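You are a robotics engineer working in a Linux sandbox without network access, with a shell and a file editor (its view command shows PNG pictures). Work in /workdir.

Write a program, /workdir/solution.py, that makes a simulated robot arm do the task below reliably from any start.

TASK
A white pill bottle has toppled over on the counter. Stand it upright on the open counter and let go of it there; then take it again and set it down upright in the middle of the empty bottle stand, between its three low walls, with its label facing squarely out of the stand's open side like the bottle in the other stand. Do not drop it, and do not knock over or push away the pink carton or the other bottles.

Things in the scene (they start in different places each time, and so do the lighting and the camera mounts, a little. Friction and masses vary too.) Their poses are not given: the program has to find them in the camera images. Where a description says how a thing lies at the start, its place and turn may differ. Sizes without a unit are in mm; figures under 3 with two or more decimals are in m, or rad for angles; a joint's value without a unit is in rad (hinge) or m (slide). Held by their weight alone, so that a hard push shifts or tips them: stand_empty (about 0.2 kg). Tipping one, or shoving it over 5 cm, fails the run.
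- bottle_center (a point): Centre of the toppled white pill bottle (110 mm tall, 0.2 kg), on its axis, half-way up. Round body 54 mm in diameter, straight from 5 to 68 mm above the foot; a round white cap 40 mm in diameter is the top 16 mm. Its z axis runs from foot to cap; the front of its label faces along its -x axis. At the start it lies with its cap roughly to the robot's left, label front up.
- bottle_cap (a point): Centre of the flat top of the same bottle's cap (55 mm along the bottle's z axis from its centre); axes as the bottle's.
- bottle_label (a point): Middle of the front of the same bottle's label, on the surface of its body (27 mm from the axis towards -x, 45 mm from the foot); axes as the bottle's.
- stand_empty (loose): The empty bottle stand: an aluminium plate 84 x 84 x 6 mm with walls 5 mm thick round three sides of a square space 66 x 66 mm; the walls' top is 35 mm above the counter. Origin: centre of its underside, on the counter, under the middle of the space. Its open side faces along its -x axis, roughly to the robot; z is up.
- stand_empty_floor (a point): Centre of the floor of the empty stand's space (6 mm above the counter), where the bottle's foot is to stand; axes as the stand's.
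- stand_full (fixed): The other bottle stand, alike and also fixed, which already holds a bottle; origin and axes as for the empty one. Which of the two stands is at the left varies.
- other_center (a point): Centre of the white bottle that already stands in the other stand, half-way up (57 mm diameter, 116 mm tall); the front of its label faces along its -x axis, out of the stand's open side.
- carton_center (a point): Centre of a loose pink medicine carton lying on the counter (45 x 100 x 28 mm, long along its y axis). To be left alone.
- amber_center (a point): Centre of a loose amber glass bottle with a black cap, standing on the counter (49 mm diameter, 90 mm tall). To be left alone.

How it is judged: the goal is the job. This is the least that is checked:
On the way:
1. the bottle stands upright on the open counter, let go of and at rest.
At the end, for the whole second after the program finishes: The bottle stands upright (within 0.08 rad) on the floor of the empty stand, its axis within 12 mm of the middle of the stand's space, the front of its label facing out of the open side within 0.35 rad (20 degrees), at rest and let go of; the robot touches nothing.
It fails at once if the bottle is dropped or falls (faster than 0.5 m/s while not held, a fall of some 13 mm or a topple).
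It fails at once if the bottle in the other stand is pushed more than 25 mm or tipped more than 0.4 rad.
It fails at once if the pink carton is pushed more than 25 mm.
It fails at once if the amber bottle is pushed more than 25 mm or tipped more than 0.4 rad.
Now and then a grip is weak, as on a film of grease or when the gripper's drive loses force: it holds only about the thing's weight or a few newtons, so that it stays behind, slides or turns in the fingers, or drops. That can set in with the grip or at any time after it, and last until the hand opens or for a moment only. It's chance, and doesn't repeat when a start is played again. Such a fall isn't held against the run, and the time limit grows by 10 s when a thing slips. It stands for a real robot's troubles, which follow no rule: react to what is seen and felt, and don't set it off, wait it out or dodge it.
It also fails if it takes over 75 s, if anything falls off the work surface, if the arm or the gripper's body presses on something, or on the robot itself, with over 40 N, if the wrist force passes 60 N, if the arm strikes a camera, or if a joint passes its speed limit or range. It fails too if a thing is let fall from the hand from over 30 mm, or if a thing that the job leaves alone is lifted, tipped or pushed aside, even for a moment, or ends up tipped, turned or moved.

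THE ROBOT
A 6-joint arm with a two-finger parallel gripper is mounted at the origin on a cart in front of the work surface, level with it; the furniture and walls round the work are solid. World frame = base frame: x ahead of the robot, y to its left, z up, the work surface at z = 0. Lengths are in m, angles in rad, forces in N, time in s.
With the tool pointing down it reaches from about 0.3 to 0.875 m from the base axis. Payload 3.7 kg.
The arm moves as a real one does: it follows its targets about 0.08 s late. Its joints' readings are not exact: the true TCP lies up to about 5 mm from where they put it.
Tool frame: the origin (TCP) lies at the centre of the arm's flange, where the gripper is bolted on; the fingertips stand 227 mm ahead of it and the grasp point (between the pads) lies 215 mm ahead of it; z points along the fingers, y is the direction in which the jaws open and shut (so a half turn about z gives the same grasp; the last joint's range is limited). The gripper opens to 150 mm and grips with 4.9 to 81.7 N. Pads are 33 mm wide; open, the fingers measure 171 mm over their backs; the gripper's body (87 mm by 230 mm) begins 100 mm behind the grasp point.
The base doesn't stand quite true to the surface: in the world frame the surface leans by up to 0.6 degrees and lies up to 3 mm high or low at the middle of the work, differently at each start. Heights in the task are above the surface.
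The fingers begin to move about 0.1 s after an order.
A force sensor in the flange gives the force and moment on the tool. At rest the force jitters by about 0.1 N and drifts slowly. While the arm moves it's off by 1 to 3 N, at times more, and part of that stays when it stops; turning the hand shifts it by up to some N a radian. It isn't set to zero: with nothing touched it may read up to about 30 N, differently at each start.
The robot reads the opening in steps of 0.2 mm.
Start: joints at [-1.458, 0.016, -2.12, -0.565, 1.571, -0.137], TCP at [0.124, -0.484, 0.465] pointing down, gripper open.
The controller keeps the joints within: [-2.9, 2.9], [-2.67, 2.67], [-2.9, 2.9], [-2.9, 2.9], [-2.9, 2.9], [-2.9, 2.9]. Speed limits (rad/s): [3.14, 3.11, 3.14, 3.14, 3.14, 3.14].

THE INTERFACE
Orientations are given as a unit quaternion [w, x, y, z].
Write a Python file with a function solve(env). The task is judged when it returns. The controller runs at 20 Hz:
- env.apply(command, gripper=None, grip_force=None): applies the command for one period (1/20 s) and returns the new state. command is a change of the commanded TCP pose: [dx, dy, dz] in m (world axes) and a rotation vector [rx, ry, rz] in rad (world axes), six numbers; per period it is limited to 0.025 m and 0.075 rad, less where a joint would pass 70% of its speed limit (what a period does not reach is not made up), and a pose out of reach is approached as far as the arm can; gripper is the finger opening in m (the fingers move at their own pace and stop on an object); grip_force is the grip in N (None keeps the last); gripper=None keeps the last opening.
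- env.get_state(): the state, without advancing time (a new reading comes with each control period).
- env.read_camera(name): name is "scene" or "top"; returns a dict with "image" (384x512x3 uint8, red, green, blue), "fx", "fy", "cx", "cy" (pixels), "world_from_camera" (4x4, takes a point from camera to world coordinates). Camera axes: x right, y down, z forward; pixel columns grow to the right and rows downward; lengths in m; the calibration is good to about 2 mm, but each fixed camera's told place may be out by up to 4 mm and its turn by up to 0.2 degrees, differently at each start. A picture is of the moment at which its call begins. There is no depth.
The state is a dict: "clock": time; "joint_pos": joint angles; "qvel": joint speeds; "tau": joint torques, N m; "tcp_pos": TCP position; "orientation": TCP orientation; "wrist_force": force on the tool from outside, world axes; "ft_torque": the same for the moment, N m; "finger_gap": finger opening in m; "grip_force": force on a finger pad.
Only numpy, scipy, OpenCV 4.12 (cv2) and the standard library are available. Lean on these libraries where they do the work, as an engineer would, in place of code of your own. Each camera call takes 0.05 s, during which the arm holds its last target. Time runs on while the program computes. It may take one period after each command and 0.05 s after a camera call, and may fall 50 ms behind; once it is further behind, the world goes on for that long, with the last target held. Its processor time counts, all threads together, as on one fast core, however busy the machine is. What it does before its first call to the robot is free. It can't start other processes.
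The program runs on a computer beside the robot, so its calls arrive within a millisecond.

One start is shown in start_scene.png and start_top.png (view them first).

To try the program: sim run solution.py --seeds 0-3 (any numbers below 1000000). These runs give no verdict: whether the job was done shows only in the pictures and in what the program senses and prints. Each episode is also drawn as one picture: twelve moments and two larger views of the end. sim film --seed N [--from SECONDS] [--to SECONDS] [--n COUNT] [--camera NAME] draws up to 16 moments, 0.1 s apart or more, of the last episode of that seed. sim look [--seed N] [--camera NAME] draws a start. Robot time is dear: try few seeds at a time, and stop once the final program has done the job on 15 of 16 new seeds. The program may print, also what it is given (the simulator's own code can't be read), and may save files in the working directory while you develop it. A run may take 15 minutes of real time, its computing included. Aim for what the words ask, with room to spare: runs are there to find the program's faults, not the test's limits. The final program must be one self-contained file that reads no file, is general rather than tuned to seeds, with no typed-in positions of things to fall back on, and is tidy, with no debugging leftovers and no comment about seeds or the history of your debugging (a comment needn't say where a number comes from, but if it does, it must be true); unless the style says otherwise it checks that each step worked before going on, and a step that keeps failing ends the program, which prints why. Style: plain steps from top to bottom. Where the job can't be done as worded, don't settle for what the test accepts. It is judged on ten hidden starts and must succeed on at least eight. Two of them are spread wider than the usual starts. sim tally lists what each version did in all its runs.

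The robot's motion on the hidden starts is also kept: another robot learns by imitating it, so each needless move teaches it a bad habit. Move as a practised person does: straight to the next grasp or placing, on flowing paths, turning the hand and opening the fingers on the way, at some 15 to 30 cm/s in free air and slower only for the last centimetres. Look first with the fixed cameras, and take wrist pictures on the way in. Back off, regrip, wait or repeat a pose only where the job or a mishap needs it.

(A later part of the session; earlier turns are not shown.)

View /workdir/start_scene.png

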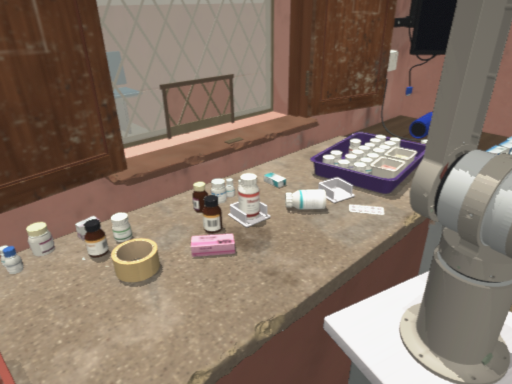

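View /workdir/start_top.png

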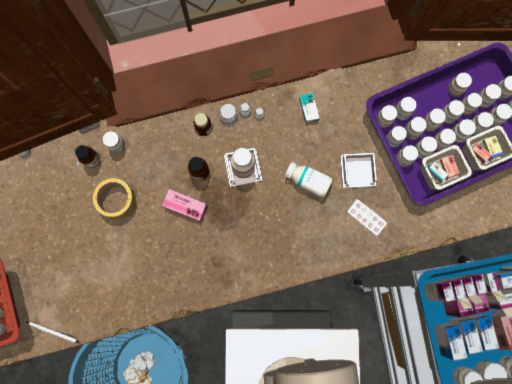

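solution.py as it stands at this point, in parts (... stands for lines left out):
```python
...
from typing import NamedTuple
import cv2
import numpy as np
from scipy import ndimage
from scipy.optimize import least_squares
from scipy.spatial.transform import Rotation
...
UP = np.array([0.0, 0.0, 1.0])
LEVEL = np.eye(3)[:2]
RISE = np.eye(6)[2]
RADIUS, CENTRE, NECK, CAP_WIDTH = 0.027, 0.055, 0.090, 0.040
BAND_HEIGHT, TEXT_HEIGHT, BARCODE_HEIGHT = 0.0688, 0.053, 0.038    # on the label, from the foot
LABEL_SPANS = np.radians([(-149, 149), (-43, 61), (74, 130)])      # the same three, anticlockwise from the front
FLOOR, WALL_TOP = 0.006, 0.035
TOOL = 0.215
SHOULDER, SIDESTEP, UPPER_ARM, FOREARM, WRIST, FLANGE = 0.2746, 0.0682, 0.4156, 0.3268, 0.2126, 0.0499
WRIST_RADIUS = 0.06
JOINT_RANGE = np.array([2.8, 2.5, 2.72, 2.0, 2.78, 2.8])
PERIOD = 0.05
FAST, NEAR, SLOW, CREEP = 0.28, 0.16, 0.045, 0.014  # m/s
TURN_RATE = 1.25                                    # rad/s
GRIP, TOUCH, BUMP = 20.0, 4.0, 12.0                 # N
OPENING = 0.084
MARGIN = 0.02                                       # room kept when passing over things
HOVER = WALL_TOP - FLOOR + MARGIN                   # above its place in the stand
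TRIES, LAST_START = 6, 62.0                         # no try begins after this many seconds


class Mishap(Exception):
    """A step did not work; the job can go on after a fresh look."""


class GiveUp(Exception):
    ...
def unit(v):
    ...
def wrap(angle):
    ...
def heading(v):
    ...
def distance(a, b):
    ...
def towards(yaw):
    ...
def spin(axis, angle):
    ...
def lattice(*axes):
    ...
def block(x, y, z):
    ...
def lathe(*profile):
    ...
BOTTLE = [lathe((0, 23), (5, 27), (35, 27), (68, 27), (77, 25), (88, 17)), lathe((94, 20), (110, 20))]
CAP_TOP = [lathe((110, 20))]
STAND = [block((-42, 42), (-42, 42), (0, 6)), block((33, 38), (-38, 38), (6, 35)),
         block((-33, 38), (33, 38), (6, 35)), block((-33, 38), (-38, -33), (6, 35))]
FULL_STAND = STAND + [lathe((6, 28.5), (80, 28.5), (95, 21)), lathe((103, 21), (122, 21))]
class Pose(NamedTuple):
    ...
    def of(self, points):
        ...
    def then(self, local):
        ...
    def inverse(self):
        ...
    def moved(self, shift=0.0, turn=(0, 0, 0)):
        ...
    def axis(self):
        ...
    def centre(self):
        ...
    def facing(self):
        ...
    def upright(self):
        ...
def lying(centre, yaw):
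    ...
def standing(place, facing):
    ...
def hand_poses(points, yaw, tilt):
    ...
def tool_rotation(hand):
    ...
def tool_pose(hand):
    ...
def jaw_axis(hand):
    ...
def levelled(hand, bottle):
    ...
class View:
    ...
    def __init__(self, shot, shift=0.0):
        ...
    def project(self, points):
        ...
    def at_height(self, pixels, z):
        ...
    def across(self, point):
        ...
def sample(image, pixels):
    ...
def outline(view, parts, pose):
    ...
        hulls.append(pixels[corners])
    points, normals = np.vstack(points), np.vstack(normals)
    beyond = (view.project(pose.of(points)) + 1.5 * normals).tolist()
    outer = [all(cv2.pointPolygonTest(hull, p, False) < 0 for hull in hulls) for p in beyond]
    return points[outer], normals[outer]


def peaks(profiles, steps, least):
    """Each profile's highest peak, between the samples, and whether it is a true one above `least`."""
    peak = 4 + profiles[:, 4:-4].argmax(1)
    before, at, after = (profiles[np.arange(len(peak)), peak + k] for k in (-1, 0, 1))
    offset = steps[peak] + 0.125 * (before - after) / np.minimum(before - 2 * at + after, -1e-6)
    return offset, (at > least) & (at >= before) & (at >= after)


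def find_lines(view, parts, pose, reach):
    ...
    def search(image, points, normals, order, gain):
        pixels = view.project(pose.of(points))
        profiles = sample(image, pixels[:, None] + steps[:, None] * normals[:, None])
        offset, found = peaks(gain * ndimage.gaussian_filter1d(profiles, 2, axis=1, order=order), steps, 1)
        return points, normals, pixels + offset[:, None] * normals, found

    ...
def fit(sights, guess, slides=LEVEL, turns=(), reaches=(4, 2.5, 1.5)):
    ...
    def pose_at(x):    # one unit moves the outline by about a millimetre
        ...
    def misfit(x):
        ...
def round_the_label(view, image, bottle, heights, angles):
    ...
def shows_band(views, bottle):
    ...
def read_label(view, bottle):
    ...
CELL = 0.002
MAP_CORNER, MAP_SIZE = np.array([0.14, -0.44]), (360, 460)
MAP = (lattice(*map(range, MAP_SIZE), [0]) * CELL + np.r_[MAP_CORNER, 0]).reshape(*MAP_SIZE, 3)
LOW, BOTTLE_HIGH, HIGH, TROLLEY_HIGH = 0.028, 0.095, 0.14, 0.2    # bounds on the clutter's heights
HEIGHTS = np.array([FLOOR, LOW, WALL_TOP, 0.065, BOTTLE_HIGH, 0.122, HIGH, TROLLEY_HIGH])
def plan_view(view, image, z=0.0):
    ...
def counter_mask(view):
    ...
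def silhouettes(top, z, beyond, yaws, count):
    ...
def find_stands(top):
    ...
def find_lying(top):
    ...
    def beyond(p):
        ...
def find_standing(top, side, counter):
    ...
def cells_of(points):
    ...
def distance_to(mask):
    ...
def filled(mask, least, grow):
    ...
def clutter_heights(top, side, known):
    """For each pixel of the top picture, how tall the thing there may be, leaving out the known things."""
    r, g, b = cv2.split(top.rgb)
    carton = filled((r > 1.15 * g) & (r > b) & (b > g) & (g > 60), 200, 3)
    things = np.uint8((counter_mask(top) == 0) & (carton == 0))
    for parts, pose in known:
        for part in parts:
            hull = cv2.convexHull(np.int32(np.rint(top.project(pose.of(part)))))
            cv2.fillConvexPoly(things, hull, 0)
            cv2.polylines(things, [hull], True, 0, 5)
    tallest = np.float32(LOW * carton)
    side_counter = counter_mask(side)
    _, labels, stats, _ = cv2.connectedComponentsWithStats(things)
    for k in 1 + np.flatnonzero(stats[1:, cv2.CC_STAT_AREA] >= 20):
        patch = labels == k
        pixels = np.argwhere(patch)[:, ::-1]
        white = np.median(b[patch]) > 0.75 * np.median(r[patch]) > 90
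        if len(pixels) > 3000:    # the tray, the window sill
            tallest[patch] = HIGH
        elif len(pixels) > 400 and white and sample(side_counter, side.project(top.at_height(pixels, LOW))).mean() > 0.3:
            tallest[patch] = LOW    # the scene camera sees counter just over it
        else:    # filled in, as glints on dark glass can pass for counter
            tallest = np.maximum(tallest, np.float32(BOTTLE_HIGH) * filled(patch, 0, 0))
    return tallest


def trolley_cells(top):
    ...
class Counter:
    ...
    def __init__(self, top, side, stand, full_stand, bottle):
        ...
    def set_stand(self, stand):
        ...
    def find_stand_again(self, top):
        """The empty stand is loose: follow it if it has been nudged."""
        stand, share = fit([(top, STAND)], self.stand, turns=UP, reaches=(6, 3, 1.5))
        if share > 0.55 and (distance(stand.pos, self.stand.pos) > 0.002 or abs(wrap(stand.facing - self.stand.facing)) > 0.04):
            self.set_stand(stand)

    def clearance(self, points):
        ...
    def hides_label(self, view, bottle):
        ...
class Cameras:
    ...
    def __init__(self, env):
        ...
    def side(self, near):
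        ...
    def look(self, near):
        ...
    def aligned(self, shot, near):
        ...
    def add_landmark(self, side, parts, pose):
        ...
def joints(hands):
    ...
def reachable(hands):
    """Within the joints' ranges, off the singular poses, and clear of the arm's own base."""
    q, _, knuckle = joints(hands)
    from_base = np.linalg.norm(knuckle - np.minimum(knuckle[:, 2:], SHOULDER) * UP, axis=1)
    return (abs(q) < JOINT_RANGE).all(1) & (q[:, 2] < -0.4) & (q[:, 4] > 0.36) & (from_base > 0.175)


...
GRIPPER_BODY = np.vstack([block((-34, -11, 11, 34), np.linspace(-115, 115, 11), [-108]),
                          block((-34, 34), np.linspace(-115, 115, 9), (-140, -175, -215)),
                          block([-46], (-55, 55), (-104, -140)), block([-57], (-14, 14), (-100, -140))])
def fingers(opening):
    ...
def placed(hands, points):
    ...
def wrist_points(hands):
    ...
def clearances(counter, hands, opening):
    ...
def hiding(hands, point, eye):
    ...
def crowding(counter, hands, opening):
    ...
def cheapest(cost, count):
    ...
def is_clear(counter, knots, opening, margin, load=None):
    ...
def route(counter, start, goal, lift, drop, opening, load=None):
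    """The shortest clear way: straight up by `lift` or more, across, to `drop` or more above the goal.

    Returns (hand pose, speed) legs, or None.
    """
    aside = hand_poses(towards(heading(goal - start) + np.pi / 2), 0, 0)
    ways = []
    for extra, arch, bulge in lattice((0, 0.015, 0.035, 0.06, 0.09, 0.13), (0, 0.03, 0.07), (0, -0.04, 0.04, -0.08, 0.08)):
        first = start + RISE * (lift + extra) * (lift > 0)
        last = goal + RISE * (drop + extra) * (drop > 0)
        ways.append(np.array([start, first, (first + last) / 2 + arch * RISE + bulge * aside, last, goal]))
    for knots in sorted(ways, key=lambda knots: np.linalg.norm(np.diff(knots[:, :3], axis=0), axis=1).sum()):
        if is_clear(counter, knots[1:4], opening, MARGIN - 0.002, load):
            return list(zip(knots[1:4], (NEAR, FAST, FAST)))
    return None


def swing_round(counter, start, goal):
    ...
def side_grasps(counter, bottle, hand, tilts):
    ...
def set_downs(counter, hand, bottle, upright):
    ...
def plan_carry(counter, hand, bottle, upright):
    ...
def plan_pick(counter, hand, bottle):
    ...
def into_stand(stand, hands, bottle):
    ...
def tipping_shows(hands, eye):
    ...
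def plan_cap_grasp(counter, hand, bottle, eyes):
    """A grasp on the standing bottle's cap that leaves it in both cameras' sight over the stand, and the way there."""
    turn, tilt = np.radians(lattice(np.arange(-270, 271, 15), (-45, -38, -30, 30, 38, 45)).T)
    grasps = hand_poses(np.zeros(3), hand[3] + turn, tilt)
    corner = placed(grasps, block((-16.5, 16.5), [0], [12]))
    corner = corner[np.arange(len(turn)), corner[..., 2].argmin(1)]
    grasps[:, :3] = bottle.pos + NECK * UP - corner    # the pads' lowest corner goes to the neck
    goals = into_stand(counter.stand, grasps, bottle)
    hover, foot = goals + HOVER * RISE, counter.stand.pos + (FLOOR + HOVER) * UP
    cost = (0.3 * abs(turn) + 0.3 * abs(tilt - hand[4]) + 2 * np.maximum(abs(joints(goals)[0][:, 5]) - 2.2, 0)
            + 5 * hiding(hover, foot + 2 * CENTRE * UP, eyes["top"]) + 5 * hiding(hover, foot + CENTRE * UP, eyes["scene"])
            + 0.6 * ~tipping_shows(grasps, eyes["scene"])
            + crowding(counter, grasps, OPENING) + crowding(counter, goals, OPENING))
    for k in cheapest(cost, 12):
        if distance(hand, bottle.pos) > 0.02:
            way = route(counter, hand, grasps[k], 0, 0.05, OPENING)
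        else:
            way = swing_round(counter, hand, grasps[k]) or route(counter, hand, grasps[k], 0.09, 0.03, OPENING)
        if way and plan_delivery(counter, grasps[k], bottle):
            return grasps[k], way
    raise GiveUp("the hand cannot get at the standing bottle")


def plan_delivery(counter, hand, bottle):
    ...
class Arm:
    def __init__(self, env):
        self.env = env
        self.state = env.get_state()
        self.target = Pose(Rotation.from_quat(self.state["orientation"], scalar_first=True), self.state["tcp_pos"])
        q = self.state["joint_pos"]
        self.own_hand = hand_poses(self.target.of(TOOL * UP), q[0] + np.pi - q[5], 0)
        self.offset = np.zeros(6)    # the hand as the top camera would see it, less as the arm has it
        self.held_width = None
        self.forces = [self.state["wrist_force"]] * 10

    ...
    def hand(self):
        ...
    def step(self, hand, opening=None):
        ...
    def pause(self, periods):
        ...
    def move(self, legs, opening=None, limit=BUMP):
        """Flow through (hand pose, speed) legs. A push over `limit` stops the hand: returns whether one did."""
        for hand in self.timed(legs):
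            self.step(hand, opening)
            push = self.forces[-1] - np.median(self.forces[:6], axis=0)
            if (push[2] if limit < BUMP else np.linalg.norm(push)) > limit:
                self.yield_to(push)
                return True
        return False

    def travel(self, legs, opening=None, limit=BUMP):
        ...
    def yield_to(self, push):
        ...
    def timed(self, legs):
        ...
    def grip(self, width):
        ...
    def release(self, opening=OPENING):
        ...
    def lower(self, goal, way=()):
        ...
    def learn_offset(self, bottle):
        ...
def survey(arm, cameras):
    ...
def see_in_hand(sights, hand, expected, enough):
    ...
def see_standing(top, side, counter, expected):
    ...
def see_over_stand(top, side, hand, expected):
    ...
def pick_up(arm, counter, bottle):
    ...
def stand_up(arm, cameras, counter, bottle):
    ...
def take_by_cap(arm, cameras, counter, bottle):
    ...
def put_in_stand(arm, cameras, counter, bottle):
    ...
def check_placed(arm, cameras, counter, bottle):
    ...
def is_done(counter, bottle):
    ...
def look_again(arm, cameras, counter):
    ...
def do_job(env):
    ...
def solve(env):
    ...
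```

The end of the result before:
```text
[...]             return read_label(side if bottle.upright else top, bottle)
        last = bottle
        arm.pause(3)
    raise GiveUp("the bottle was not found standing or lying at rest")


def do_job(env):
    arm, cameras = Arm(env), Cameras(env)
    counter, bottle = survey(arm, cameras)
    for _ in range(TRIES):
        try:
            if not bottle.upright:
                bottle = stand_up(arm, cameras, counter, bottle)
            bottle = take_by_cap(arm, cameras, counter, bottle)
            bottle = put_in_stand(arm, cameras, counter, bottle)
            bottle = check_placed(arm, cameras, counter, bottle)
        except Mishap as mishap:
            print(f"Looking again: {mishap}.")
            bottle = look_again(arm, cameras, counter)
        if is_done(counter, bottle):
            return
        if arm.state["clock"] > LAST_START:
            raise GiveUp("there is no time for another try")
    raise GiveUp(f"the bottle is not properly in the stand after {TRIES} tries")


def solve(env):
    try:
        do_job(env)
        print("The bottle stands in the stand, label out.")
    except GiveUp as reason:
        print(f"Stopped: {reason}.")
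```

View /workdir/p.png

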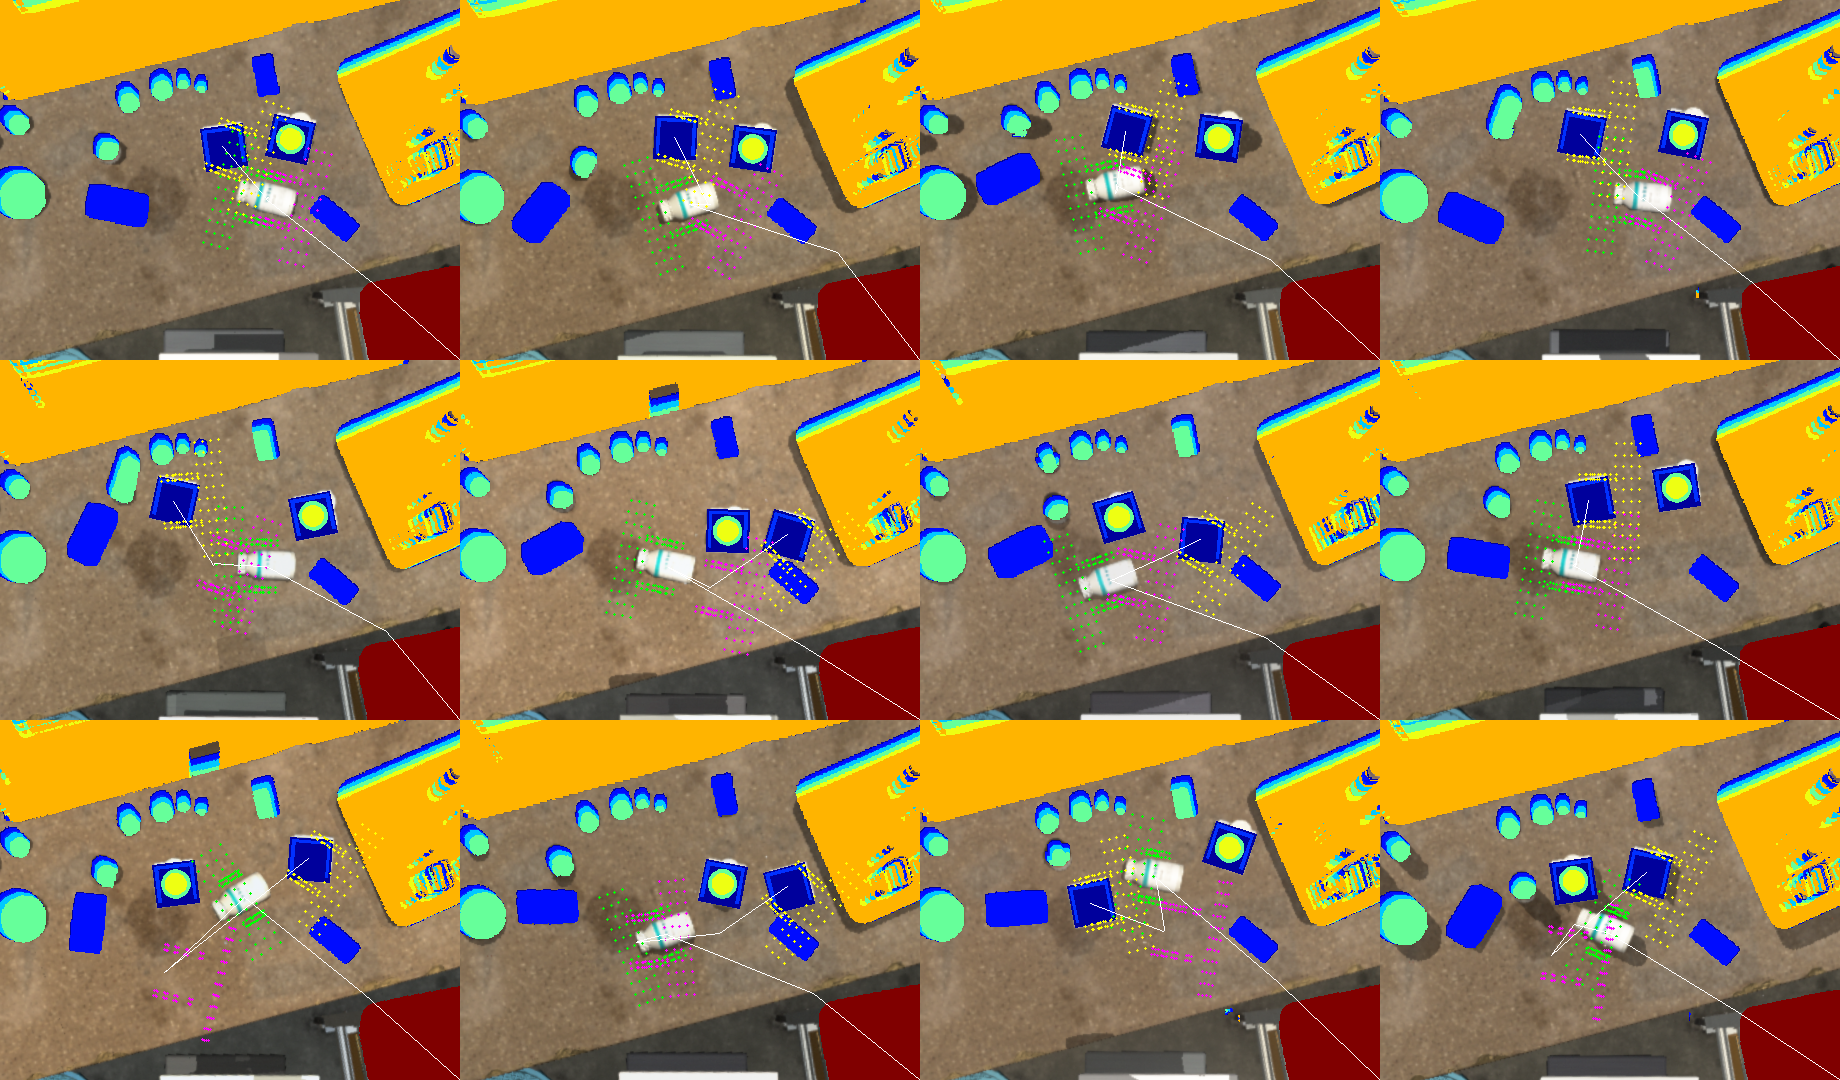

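```bash
cd /workdir; python3 - <<'E'
exec(open('/workdir/ed.py').read())
rep('''and clear of the arm's own base."""
    q, _, knuckle = joints(hands)''','''clear of the arm's own base and short of the window."""
    q, wrist, knuckle = joints(hands)''')
rep("    return (abs(q) < JOINT_RANGE).all(1) & (q[:, 2] < -0.4) & (q[:, 4] > 0.36) & (from_base > 0.175)",
"    return ((abs(q) < JOINT_RANGE).all(1) & (q[:, 2] < -0.4) & (q[:, 4] > 0.36)\n            & (from_base > 0.175) & (wrist[:, 0] < 0.76))")
rep('''        elif len(pixels) > 400 and white and sample(side_counter, side.project(top.at_height(pixels, LOW))).mean() > 0.3:
            tallest[patch] = LOW    # the scene camera sees counter just over it''','''        elif len(pixels) > 400 and white and sample(side_counter, just_over).mean() > 0.3:
            tallest[patch] = LOW    # the scene camera sees counter just over it''')
rep("        white = np.median(b[patch])","        just_over = side.project(top.at_height(pixels, LOW))\n        white = np.median(b[patch])")
rep('''        if share > 0.55 and (distance(stand.pos, self.stand.pos) > 0.002 or abs(wrap(stand.facing - self.stand.facing)) > 0.04):
''','''        nudged = distance(stand.pos, self.stand.pos) > 0.002 or abs(wrap(stand.facing - self.stand.facing)) > 0.04
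        if share > 0.55 and nudged:
''')
rep('''    for extra, arch, bulge in lattice((0, 0.015, 0.035, 0.06, 0.09, 0.13), (0, 0.03, 0.07), (0, -0.04, 0.04, -0.08, 0.08)):
''','''    for extra, arch, bulge in block((0, 15, 35, 60, 90, 130), (0, 30, 70), (0, -40, 40, -80, 80)):
''')
rep('''    travel = 4 * distance(spots, hand[:3]) + 2 * distance(spots, counter.stand.pos) \\
        + 10 * np.maximum(0.42 - np.hypot(*spots.T[:2]), 0)
    spot, turn = lattice(np.argsort(travel)[np.arange(40) ** 2 // 4 % len(spots)], np.radians(np.arange(-180, 181, 15))).T
''','''    near_base = np.maximum(0.42 - np.hypot(*spots.T[:2]), 0)
    travel = 4 * distance(spots, hand) + 2 * distance(spots, counter.stand.pos) + 10 * near_base
    shortlist = np.argsort(travel)[np.arange(40) ** 2 // 4 % len(spots)]    # many near ones, a few far
    spot, turn = lattice(shortlist, np.radians(np.arange(-180, 181, 15))).T
''')
rep('''            + 5 * hiding(hover, foot + 2 * CENTRE * UP, eyes["top"]) + 5 * hiding(hover, foot + CENTRE * UP, eyes["scene"])
''','''            + 5 * hiding(hover, foot + 2 * CENTRE * UP, eyes["top"])
            + 5 * hiding(hover, foot + CENTRE * UP, eyes["scene"])
''')
rep("TRIES, LAST_START = 6, 62.0                         # no try begins after this many seconds","TRIES = 6\nLAST_START = 62.0                                   # s; no new try begins after this")
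rep("def peaks(profiles, steps, least):","def peaks(profiles, steps):")
rep("a true one above `least`","a true one above 1")
rep("(at > least)","(at > 1)")
rep("order=order), steps, 1)","order=order), steps)")
rep("        self.offset = np.zeros(6)    # the hand as the top camera would see it, less as the arm has it","        self.offset = np.zeros(6)    # from the arm's own idea of the hand to the top camera's")
rep('''        """Flow through (hand pose, speed) legs. A push over `limit` stops the hand: returns whether one did."""''','''        """Flow through (hand pose, speed) legs; returns whether a push stopped the hand.

        At the BUMP limit a push from any side counts, at a lower one only a push from below.
        """''')
save()
E
awk 'length>120{print FNR": "length}' solution.py; sed -n 340,790p solution.py; sim run solution.py --seeds 200-205
```

```text
    """
    counter = counter_mask(top)
    r, g, b = cv2.split(top.rgb)
    pale = (1 - counter) * (abs(r - g) + abs(g - b) < 0.3 * g)
    pale, bare = (np.pad(plan_view(top, mask, z)[::2, ::2], 18) for mask in (pale, counter))
    cells = MAP[::2, ::2]
    patch = lattice(range(-18, 19), range(-18, 19), [0]) * 2 * CELL
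    scores = []
    for yaw in yaws:
        gap = beyond(spin(UP, -yaw).apply(patch)).reshape(37, 37)
        rim, ring = np.float32((gap > -0.014) & (gap < 0)), np.float32((gap > 0.004) & (gap < 0.012))
        scores.append(cv2.matchTemplate(pale, rim / rim.sum(), cv2.TM_CCORR)
                      * cv2.matchTemplate(bare, ring / ring.sum(), cv2.TM_CCORR))
    score, best_yaw = np.max(scores, 0), yaws[np.argmax(scores, 0)]
    found = []
    for _ in range(count):
        peak = np.unravel_index(score.argmax(), score.shape)
        found.append((score[peak], cells[peak], best_yaw[peak]))
        score[distance(cells, cells[peak]) < 0.06] = 0
    return found


def find_stands(top):
    """The empty and the full stand: two pale squares, one with a red label in it."""
    squares = silhouettes(top, 0.015, lambda p: abs(p).max(1) - 0.042, np.radians(np.arange(-40, 45, 10)), 2)
    if squares[-1][0] < 0.55:
        raise GiveUp("the two stands were not found")
    redness = top.rgb @ np.float32([1, -2, 1])
    body = lathe(*[(z, 27) for z in range(10, 90, 5)])
    guesses = sorted((Pose(spin(UP, yaw), place) for _, place, yaw in squares),
                     key=lambda stand: np.percentile(sample(redness, top.project(stand.of(body))), 95))
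    return [fit([(top, parts)], guess, turns=UP)[0] for parts, guess in zip((STAND, FULL_STAND), guesses)]


def find_lying(top):
    """The bottle lying anywhere on the counter, or None."""
    def beyond(p):
        return np.maximum(abs(p[:, 0]) - CENTRE, abs(p[:, 1]) - np.interp(p[:, 0], (0.015, 0.035), (RADIUS, 0.02)))

    best, best_share = None, 0.5
    for _, place, yaw in silhouettes(top, RADIUS, beyond, np.radians(np.arange(0, 360, 15)), 5):
        for cap in (yaw, yaw + np.pi):
            bottle, share = fit([(top, BOTTLE)], lying(place, cap), turns=UP)
            if share > best_share and shows_band([top], bottle):
                best, best_share = bottle, share
        if best_share > 0.75:
            break
    return best


def find_standing(top, side, counter):
    """The bottle standing in the empty stand or on what was bare counter, found by its cap, or None."""
    bright = plan_view(top, top.rgb[..., 2], 0.112)
    cap = cv2.blur(bright, (15, 15)) * ((counter.room > 0.015) | (distance(MAP, counter.stand.pos) < 0.015))
    for _ in range(3):
        place = MAP[np.unravel_index(cap.argmax(), cap.shape)]
        cap[distance(MAP, place) < 0.04] = 0
        floor = FLOOR * (distance(place, counter.stand.pos) < 0.03)
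        bottle, share = fit([(top, CAP_TOP)], standing(place + floor * UP, 0.0), reaches=(6, 4, 2, 1.5))
        if share > 0.55 and (shows_band([side], bottle) or fit([(top, BOTTLE)], bottle)[1] > 0.75
                             or share > 0.8 and counter.hides_label(side, bottle)):
            return bottle
    return None


def cells_of(points):
    return np.clip(np.rint((points[..., :2] - MAP_CORNER) / CELL).astype(int), 0, np.array(MAP_SIZE) - 1)


def distance_to(mask):
    return cv2.distanceTransform(np.uint8(~mask), cv2.DIST_L2, 5) * CELL


def filled(mask, least, grow):
    """The convex hulls of a mask's patches of at least `least` pixels, grown by `grow` pixels."""
    hulls = np.zeros(mask.shape, np.uint8)
    for contour in cv2.findContours(np.uint8(mask), cv2.RETR_EXTERNAL, cv2.CHAIN_APPROX_SIMPLE)[0]:
        if cv2.contourArea(contour) >= least:
            cv2.fillConvexPoly(hulls, cv2.convexHull(contour), 1)
    return cv2.dilate(hulls, np.ones((2 * grow + 1, 2 * grow + 1)))


def clutter_heights(top, side, known):
    """For each pixel of the top picture, how tall the thing there may be, leaving out the known things."""
    r, g, b = cv2.split(top.rgb)
    carton = filled((r > 1.15 * g) & (r > b) & (b > g) & (g > 60), 200, 3)
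    things = np.uint8((counter_mask(top) == 0) & (carton == 0))
    for parts, pose in known:
        for part in parts:
            hull = cv2.convexHull(np.int32(np.rint(top.project(pose.of(part)))))
            cv2.fillConvexPoly(things, hull, 0)
            cv2.polylines(things, [hull], True, 0, 5)
    tallest = np.float32(LOW * carton)
    side_counter = counter_mask(side)
    _, labels, stats, _ = cv2.connectedComponentsWithStats(things)
    for k in 1 + np.flatnonzero(stats[1:, cv2.CC_STAT_AREA] >= 20):
        patch = labels == k
        pixels = np.argwhere(patch)[:, ::-1]
        just_over = side.project(top.at_height(pixels, LOW))
        white = np.median(b[patch]) > 0.75 * np.median(r[patch]) > 90
        if len(pixels) > 3000:    # the tray, the window sill
            tallest[patch] = HIGH
        elif len(pixels) > 400 and white and sample(side_counter, just_over).mean() > 0.3:
            tallest[patch] = LOW    # the scene camera sees counter just over it
        else:    # filled in, as glints on dark glass can pass for counter
            tallest = np.maximum(tallest, np.float32(BOTTLE_HIGH) * filled(patch, 0, 0))
    return tallest


def trolley_cells(top):
    """The cells under the blue tray of boxes on the trolley beside the robot."""
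    r, g, b = cv2.split(top.rgb)
    tray = filled(cv2.dilate(np.uint8((b > 2 * r + 20) & (g > 2 * r + 10)), np.ones((11, 11))), 1000, 0)
    return (plan_view(top, tray) | plan_view(top, tray, TROLLEY_HIGH)) > 0


class Counter:
    """What stands on the counter: the two stands, and an upper bound on the height of all else."""

    def __init__(self, top, side, stand, full_stand, bottle):
        self.full_stand = full_stand
        tallest = clutter_heights(top, side, [(STAND, stand), (FULL_STAND, full_stand), (BOTTLE, bottle)])
        _, labels, stats, _ = cv2.connectedComponentsWithStats(np.uint8(plan_view(top, tallest) == 0))
        self.bare = labels == 1 + stats[1:, cv2.CC_STAT_AREA].argmax()
        solid = np.cumsum(self.bare, axis=0) > 10    # behind the counter's chipped front edge
        self.clutter = TROLLEY_HIGH * (~solid & trolley_cells(top))

        # A cell's column is solid up to the height at which the top camera sees past it.
        for below, height in zip(np.r_[0, HEIGHTS], HEIGHTS):
            solid &= plan_view(top, tallest, below) > below + 0.001
            self.clutter[solid] = height
        self.set_stand(stand)

    def set_stand(self, stand):
        self.stand = stand
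        height = self.clutter.copy()
        for parts, pose in ((STAND, stand), (FULL_STAND, self.full_stand)):
            for part in parts:
                footprint = np.zeros(MAP_SIZE, np.uint8)
                cv2.fillConvexPoly(footprint, cv2.convexHull(np.int32(cells_of(pose.of(part))[:, ::-1])), 1)
                height = np.maximum(height, footprint * part[:, 2].max())
        self.gaps = np.stack([distance_to(height > below + 0.001) for below in np.r_[0, HEIGHTS[:-1]]], -1)
        self.room = distance_to((height > 0) | ~self.bare)

    def find_stand_again(self, top):
        """The empty stand is loose: follow it if it has been nudged."""
        stand, share = fit([(top, STAND)], self.stand, turns=UP, reaches=(6, 3, 1.5))
        nudged = distance(stand.pos, self.stand.pos) > 0.002 or abs(wrap(stand.facing - self.stand.facing)) > 0.04
        if share > 0.55 and nudged:
            self.set_stand(stand)

    def clearance(self, points):
        """Distance from each point to the nearest thing on the counter."""
        cells = cells_of(points)
        above = np.maximum(points[..., 2:] - HEIGHTS, 0)
        return np.sqrt((self.gaps[cells[..., 0], cells[..., 1]] ** 2 + above ** 2).min(-1))

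    def hides_label(self, view, bottle):
        """Whether something stands between a camera and the standing bottle's label."""
        label = bottle.of(TEXT_HEIGHT * UP)
        return self.clearance(label + np.arange(0.05, 0.4, 0.01)[:, None] * unit(view.eye - label)).min() < 0.015


class Cameras:
    """Both cameras, the scene one shifted to agree with the top one at the nearest landmark."""

    def __init__(self, env):
        self.env = env
        self.landmarks = []
        self.eyes = {}

    def side(self, near):
        return self.aligned(self.env.read_camera("scene"), near)

    def look(self, near):
        side, top = self.side(near), View(self.env.read_camera("top"))
        self.eyes = {"top": top.eye, "scene": side.eye}
        return top, side

    def aligned(self, shot, near):
        _, shift = min(self.landmarks, key=lambda mark: distance(mark[0], near), default=(None, 0.0))
        return View(shot, shift)

    def add_landmark(self, side, parts, pose):
        """Note by how much the scene camera misplaces a thing that the top camera has placed."""
        seen, share = fit([(side, parts)], pose)
        if share > 0.5:
            told = side.shot["world_from_camera"][:3, 3]
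            self.landmarks.append((pose.pos, side.eye - told + pose.pos - seen.pos))


# ---------------------------------------------------------------- planning

def joints(hands):
    """Joint angles for hand poses, and the centres of the two wrist joints."""
    tool = tool_rotation(hands).as_matrix()
    wrist = hands[:, :3] - (TOOL + FLANGE) * tool[..., 2]
    q1 = heading(wrist.T) - np.arcsin(SIDESTEP / np.maximum(np.hypot(*wrist.T[:2]), SIDESTEP))
    out, left = towards(q1), towards(q1 + np.pi / 2)
    q5 = np.arccos(np.clip(-np.vecdot(tool[..., 2], left), -0.9999, 0.9999))
    forward = unit(tool[..., 2] + np.cos(q5)[:, None] * left)
    link = np.cross(forward, left)
    knuckle = wrist - WRIST * link
    reach, height = np.vecdot(knuckle, out), knuckle[:, 2] - SHOULDER
    bend = (reach ** 2 + height ** 2 - UPPER_ARM ** 2 - FOREARM ** 2) / (2 * UPPER_ARM * FOREARM)
    q3 = -np.arccos(np.clip(bend, -1, 1))
    q2 = np.arctan2(reach, height) + np.arctan2(FOREARM * np.sin(q3), UPPER_ARM + FOREARM * np.cos(q3))
    q4 = np.arctan2(-forward[:, 2], np.vecdot(forward, out)) - q2 + q3
    q6 = np.arctan2(-np.vecdot(tool[..., 0], np.cross(link, tool[..., 2])), np.vecdot(tool[..., 0], link))
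    unwound = q1 + np.pi - hands[:, 3]
    return np.c_[q1, q2, q3, q4, q5, unwound + wrap(q6 - unwound)], wrist, knuckle


def reachable(hands):
    """Within the joints' ranges, off the singular poses, clear of the arm's own base and short of the window."""
    q, wrist, knuckle = joints(hands)
    from_base = np.linalg.norm(knuckle - np.minimum(knuckle[:, 2:], SHOULDER) * UP, axis=1)
    return ((abs(q) < JOINT_RANGE).all(1) & (q[:, 2] < -0.4) & (q[:, 4] > 0.36)
            & (from_base > 0.175) & (wrist[:, 0] < 0.76))


# A box, and a bulge that covers the fitting on the middle of its -x face.
GRIPPER_BODY = np.vstack([block((-34, -11, 11, 34), np.linspace(-115, 115, 11), [-108]),
                          block((-34, 34), np.linspace(-115, 115, 9), (-140, -175, -215)),
                          block([-46], (-55, 55), (-104, -140)), block([-57], (-14, 14), (-100, -140))])


def fingers(opening):
    half = 500 * opening
    return block((-16.5, 0, 16.5), (-half - 10.5, -half, half, half + 10.5), (12, -8, -30, -60))


def placed(hands, points):
    return points @ tool_rotation(hands).as_matrix().transpose(0, 2, 1) + hands[:, None, :3]


def wrist_points(hands):
    """Centres of balls of WRIST_RADIUS that cover the wrist."""
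    q, wrist, knuckle = joints(hands)
    return np.stack([wrist, (wrist + knuckle) / 2, knuckle, knuckle - 0.1 * towards(q[:, 0] + np.pi / 2)], 1)


def clearances(counter, hands, opening):
    """For each hand pose, the room round the fingers and the room round the gripper and wrist."""
    body, wrist = (np.minimum(counter.clearance(points), points[..., 2]).min(1)
                   for points in (placed(hands, GRIPPER_BODY), wrist_points(hands)))
    return counter.clearance(placed(hands, fingers(opening))).min(1), np.minimum(body, wrist - WRIST_RADIUS)


def hiding(hands, point, eye):
    """A cost that grows as the gripper or wrist nears a camera's line of sight to a point."""
    body, wrist = (np.linalg.norm(np.cross(points - point, unit(eye - point)), axis=-1).min(1)
                   for points in (placed(hands, GRIPPER_BODY), wrist_points(hands)))
    return np.clip(1 - np.minimum(body, wrist - WRIST_RADIUS) / 0.03, 0, 1) ** 2


def crowding(counter, hands, opening):
    """A cost that grows as the hand nears things, infinite where it cannot be."""
    cost = np.full(len(hands), np.inf)
    can = reachable(hands)
    if can.any():
        finger, body = clearances(counter, hands[can], opening)
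        cost[can] = np.where((finger > 0.002) & (body > 0.013),
                             np.maximum(1 - finger / 0.016, 0) ** 2 * 5 + np.maximum(1 - body / 0.03, 0) ** 2 * 4,
                             np.inf)
    return cost


def cheapest(cost, count):
    return np.argsort(cost)[:min(count, np.isfinite(cost).sum())]


def is_clear(counter, knots, opening, margin, load=None):
    """Whether the hand, and the bottle if it is held, keep this margin along straight legs through the knots."""
    hands = np.vstack([np.linspace(a, b, 14) for a, b in zip(knots, knots[1:])])
    if not reachable(hands).all() or np.min(clearances(counter, hands, opening)) < margin:
        return False
    if load is None:
        return True
    carried = placed(hands, load.of(np.vstack(BOTTLE)[::2]))
    return min(counter.clearance(carried).min(), carried[..., 2].min()) >= margin


def route(counter, start, goal, lift, drop, opening, load=None):
    """The shortest clear way: straight up by `lift` or more, across, to `drop` or more above the goal.

    Returns (hand pose, speed) legs, or None.
    """
    aside = hand_poses(towards(heading(goal - start) + np.pi / 2), 0, 0)
    ways = []
    for extra, arch, bulge in block((0, 15, 35, 60, 90, 130), (0, 30, 70), (0, -40, 40, -80, 80)):
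        first = start + RISE * (lift + extra) * (lift > 0)
        last = goal + RISE * (drop + extra) * (drop > 0)
        ways.append(np.array([start, first, (first + last) / 2 + arch * RISE + bulge * aside, last, goal]))
    for knots in sorted(ways, key=lambda knots: np.linalg.norm(np.diff(knots[:, :3], axis=0), axis=1).sum()):
        if is_clear(counter, knots[1:4], opening, MARGIN - 0.002, load):
            return list(zip(knots[1:4], (NEAR, FAST, FAST)))
    return None


def swing_round(counter, start, goal):
    """A way to a new grasp for open fingers that stay astride the standing bottle, or None."""
    for swing, rise, straighten in ((0.5, 0.5, 0), (0.5, 1, 0), (0.25, 1, 0), (0.1, 1, 0.1), (0.5, 1.3, 0.7)):
        middle = start + (goal - start) * [swing, swing, rise, swing, swing, swing]
        middle[4] *= 1 - straighten
        if is_clear(counter, [0.9 * start + 0.1 * middle, middle, goal], OPENING, 0.014):
            return [(middle, NEAR)]
    return None


def side_grasps(counter, bottle, hand, tilts):
    """Grasps across the lying bottle's body, leaning towards its cap, best first."""
    tilt, along, half_turns = lattice(np.radians(tilts), (0.05, 0.042, 0.057, 0.033, 0.024), (-1, 0, 1, 2)).T
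    points = bottle.pos + along[:, None] * bottle.axis + 0.003 * UP
    hands = hand_poses(points, heading(bottle.axis) + np.pi * half_turns, tilt * (-1) ** half_turns)
    effort = abs(tilt - tilt[0]) + 20 * abs(along - 0.05) + 0.2 * abs(hands[:, 3] - hand[3])
    openings, tightness = np.array([(OPENING, 0), (0.076, 0.25), (0.07, 0.8), (0.064, 2)]).T
    costs = effort + tightness[:, None] + [crowding(counter, hands, opening) for opening in openings]
    return [(hands[k], openings[costs[:, k].argmin()]) for k in cheapest(costs.min(0), 15)]


def set_downs(counter, hand, bottle, upright):
    """Hand poses that put the held bottle on open counter, upright or with its cap to the left, best first."""
    jaw, ahead = jaw_axis(hand), towards(hand[3])
    lean = np.arctan2(bottle.axis @ ahead, bottle.axis[2])
    swing = -lean if upright else np.copysign(np.pi / 2, lean) - lean
    offset = spin(jaw, swing).apply(hand[:3] - bottle.centre) + UP * (CENTRE if upright else RADIUS)

    spots = MAP[::6, ::6][counter.room[::6, ::6] > (0.07 if upright else 0.085)]
    near_base = np.maximum(0.42 - np.hypot(*spots.T[:2]), 0)
    travel = 4 * distance(spots, hand) + 2 * distance(spots, counter.stand.pos) + 10 * near_base
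    shortlist = np.argsort(travel)[np.arange(40) ** 2 // 4 % len(spots)]    # many near ones, a few far
    spot, turn = lattice(shortlist, np.radians(np.arange(-180, 181, 15))).T
    spot = spot.astype(int)
    hands = hand_poses(spots[spot] + spin(UP, turn).apply(offset), hand[3] + turn, hand[4] + swing)
    cost = travel[spot] + 0.15 * abs(turn) + crowding(counter, hands, OPENING)
    if upright:    # the hand best leans right and a little back: that leaves both cameras a view
        cost += wrap(hands[:, 3] + np.pi * (hands[:, 4] < 0) + np.radians(110)) ** 2
    else:    # leave room for the next, leaning grasp
        cost += wrap(hands[:, 3] + np.pi * (lean < 0) - np.pi / 2) ** 2
        cost += crowding(counter, hand_poses(hands[:, :3], hands[:, 3], np.copysign(0.7, lean)), OPENING)
    return hands[cheapest(cost, 5)]


def plan_carry(counter, hand, bottle, upright):
    """The set-down pose for a held bottle and the way to just above it, or None."""
    load = tool_pose(hand).inverse().then(bottle)
    for goal in set_downs(counter, hand, bottle, upright):
        way = route(counter, hand, goal, 0.045, 0.025, 2 * RADIUS, load)
        if way:
            return goal, way
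    return None


def plan_pick(counter, hand, bottle):
    """How to take the lying bottle so as to stand it up or, failing that, to lay it more handily."""
    for upright, tilts in ((True, (45, 40, 50, 35, 30, 25, 20, 15, 10, 55, 60)), (False, (0, 15, -15, 30, -30))):
        for grasp, opening in side_grasps(counter, bottle, hand, tilts):
            way_in = route(counter, hand, grasp, 0, 0.07, opening)
            carry = way_in and plan_carry(counter, grasp, bottle, upright)
            if carry:
                return grasp, opening, way_in, carry
    raise GiveUp("the fingers cannot get at the bottle where it lies")


def into_stand(stand, hands, bottle):
    """The hand poses that put an upright bottle, held from these poses, in the stand with its label out."""
    turn = wrap(stand.facing - bottle.facing)
    return np.c_[stand.pos + FLOOR * UP + spin(UP, turn).apply(hands[:, :3] - bottle.pos), hands[:, 3:] + [turn, 0, 0]]


def tipping_shows(hands, eye):
    """Whether a camera sees a bottle's tipping along the jaws' axis from the side, rather than end on."""
    return abs(np.cos(heading((hands[..., :3] - eye).T) - hands[..., 3])) > 0.6


def plan_cap_grasp(counter, hand, bottle, eyes):
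    """A grasp on the standing bottle's cap that leaves it in both cameras' sight over the stand, and the way there."""
    turn, tilt = np.radians(lattice(np.arange(-270, 271, 15), (-45, -38, -30, 30, 38, 45)).T)
    grasps = hand_poses(np.zeros(3), hand[3] + turn, tilt)
    corner = placed(grasps, block((-16.5, 16.5), [0], [12]))
    corner = corner[np.arange(len(turn)), corner[..., 2].argmin(1)]
    grasps[:, :3] = bottle.pos + NECK * UP - corner    # the pads' lowest corner goes to the neck
    goals = into_stand(counter.stand, grasps, bottle)
    hover, foot = goals + HOVER * RISE, counter.stand.pos + (FLOOR + HOVER) * UP
    cost = (0.3 * abs(turn) + 0.3 * abs(tilt - hand[4]) + 2 * np.maximum(abs(joints(goals)[0][:, 5]) - 2.2, 0)
            + 5 * hiding(hover, foot + 2 * CENTRE * UP, eyes["top"])
            + 5 * hiding(hover, foot + CENTRE * UP, eyes["scene"])
            + 0.6 * ~tipping_shows(grasps, eyes["scene"])
            + crowding(counter, grasps, OPENING) + crowding(counter, goals, OPENING))
    for k in cheapest(cost, 12):
        if distance(hand, bottle.pos) > 0.02:
            way = route(counter, hand, grasps[k], 0, 0.05, OPENING)
        else:
            way = swing_round(counter, hand, grasps[k]) or route(counter, hand, grasps[k], 0.09, 0.03, OPENING)
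        if way and plan_delivery(counter, grasps[k], bottle):
            return grasps[k], way
    raise GiveUp("the hand cannot get at the standing bottle")


def plan_delivery(counter, hand, bottle):
    """The way for a bottle held by its cap to just above the stand, or None."""
    level, plumb = levelled(hand, bottle)
    goal = into_stand(counter.stand, level[None], plumb)[0]
    load = tool_pose(hand).inverse().then(bottle)
    way = route(counter, hand, goal, FLOOR + HOVER - bottle.pos[2], HOVER, CAP_WIDTH, load)
    return way and way + [(goal + HOVER * RISE, NEAR)]


# ---------------------------------------------------------------- moving

class Arm:
    def __init__(self, env):
        self.env = env
        self.state = env.get_state()
        self.target = Pose(Rotation.from_quat(self.state["orientation"], scalar_first=True), self.state["tcp_pos"])
        q = self.state["joint_pos"]
        self.own_hand = hand_poses(self.target.of(TOOL * UP), q[0] + np.pi - q[5], 0)
        self.offset = np.zeros(6)    # from the arm's own idea of the hand to the top camera's
        self.held_width = None
        self.forces = [self.state["wrist_force"]] * 10

    @property
    def hand(self):
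        return self.own_hand + self.offset

    def step(self, hand, opening=None):
        """Aim at a hand pose for one period, watching the grip."""
        self.own_hand = hand - self.offset
        rot = tool_rotation(hand)
        target = Pose(rot, self.own_hand[:3] - rot.apply(TOOL * UP))
        command = np.r_[target.pos - self.target.pos, (rot * self.target.rot.inv()).as_rotvec()]
        self.state, self.target = self.env.apply(command, gripper=opening, grip_force=GRIP), target
        self.forces = self.forces[1:] + [self.state["wrist_force"]]
        if self.held_width and self.state["finger_gap"] < self.held_width - 0.004:
            raise Mishap("the bottle slipped in the fingers")

    def pause(self, periods):
        for _ in range(periods):
            self.step(self.hand)

    def move(self, legs, opening=None, limit=BUMP):
        """Flow through (hand pose, speed) legs; returns whether a push stopped the hand.

        At the BUMP limit a push from any side counts, at a lower one only a push from below.
        """
        for hand in self.timed(legs):
            self.step(hand, opening)
            push = self.forces[-1] - np.median(self.forces[:6], axis=0)
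            if (push[2] if limit < BUMP else np.linalg.norm(push)) > limit:
                self.yield_to(push)
seed 200: ran (17.77 s, 0.32 s of it while the program computed)
  peaks (forces smoothed over 0.04 s; joint_speed as a share of its limit): {'wrist_N': 19.97, 'joint_speed': 0.52}
  printed:
    The bottle stands in the stand, label out.
seed 201: ran (16.29 s, 0.29 s of it while the program computed)
  peaks (forces smoothed over 0.04 s; joint_speed as a share of its limit): {'wrist_N': 15.85, 'joint_speed': 0.5}
  printed:
    The bottle stands in the stand, label out.
seed 202: ran (16.64 s, 0.29 s of it while the program computed)
  peaks (forces smoothed over 0.04 s; joint_speed as a share of its limit): {'wrist_N': 15.46, 'joint_speed': 0.46}
  printed:
    The bottle stands in the stand, label out.
seed 203: ran (17.64 s, 0.29 s of it while the program computed)
  peaks (forces smoothed over 0.04 s; joint_speed as a share of its limit): {'wrist_N': 8.7, 'joint_speed': 0.48}
  printed:
    The bottle stands in the stand, label out.
seed 204: ran (22.87 s, 0.22 s of it while the program computed)
  peaks (forces smoothed over 0.04 s; joint_speed as a share of its limit): {'wrist_N': 10.68, 'joint_speed': 0.56}
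  printed:
    The bottle stands in the stand, label out.
seed 205: ran (18.49 s, 0.44 s of it while the program computed)
  peaks (forces smoothed over 0.04 s; joint_speed as a share of its limit): {'wrist_N': 4.65, 'joint_speed': 0.53}
  printed:
    The bottle stands in the stand, label out.
seed 200 drawn, picture: /workdir/pics/film_43_200.png
seed 201 drawn, picture: /workdir/pics/film_43_201.png
seed 202 drawn, picture: /workdir/pics/film_43_202.png
seed 203 drawn, picture: /workdir/pics/film_43_203.png
seed 204 drawn, picture: /workdir/pics/film_43_204.png
seed 205 drawn, picture: /workdir/pics/film_43_205.png
6 run
```

View /workdir/pics/film_43_204.png

```bash
cd /workdir; cat > ends.py <<'E'
import cv2,numpy as np,sys
T=[]
for f in sys.argv[1:]:
    im=cv2.imread(f); t=np.hstack([cv2.resize(im[800:980,190:460],None,fx=1.7,fy=1.7,interpolation=cv2.INTER_CUBIC),cv2.resize(im[800:980,790:1060],None,fx=1.7,fy=1.7,interpolation=cv2.INTER_CUBIC)])
    cv2.putText(t,f[-7:-4],(5,22),0,.8,(0,255,255),2); T.append(t)
if len(T)%2: T.append(T[0]*0)
cv2.imwrite('p.png',np.vstack([np.hstack(T[i:i+2]) for i in range(0,len(T),2)]))
E
python3 ends.py pics/film_43_20*.png
```

View /workdir/p.png

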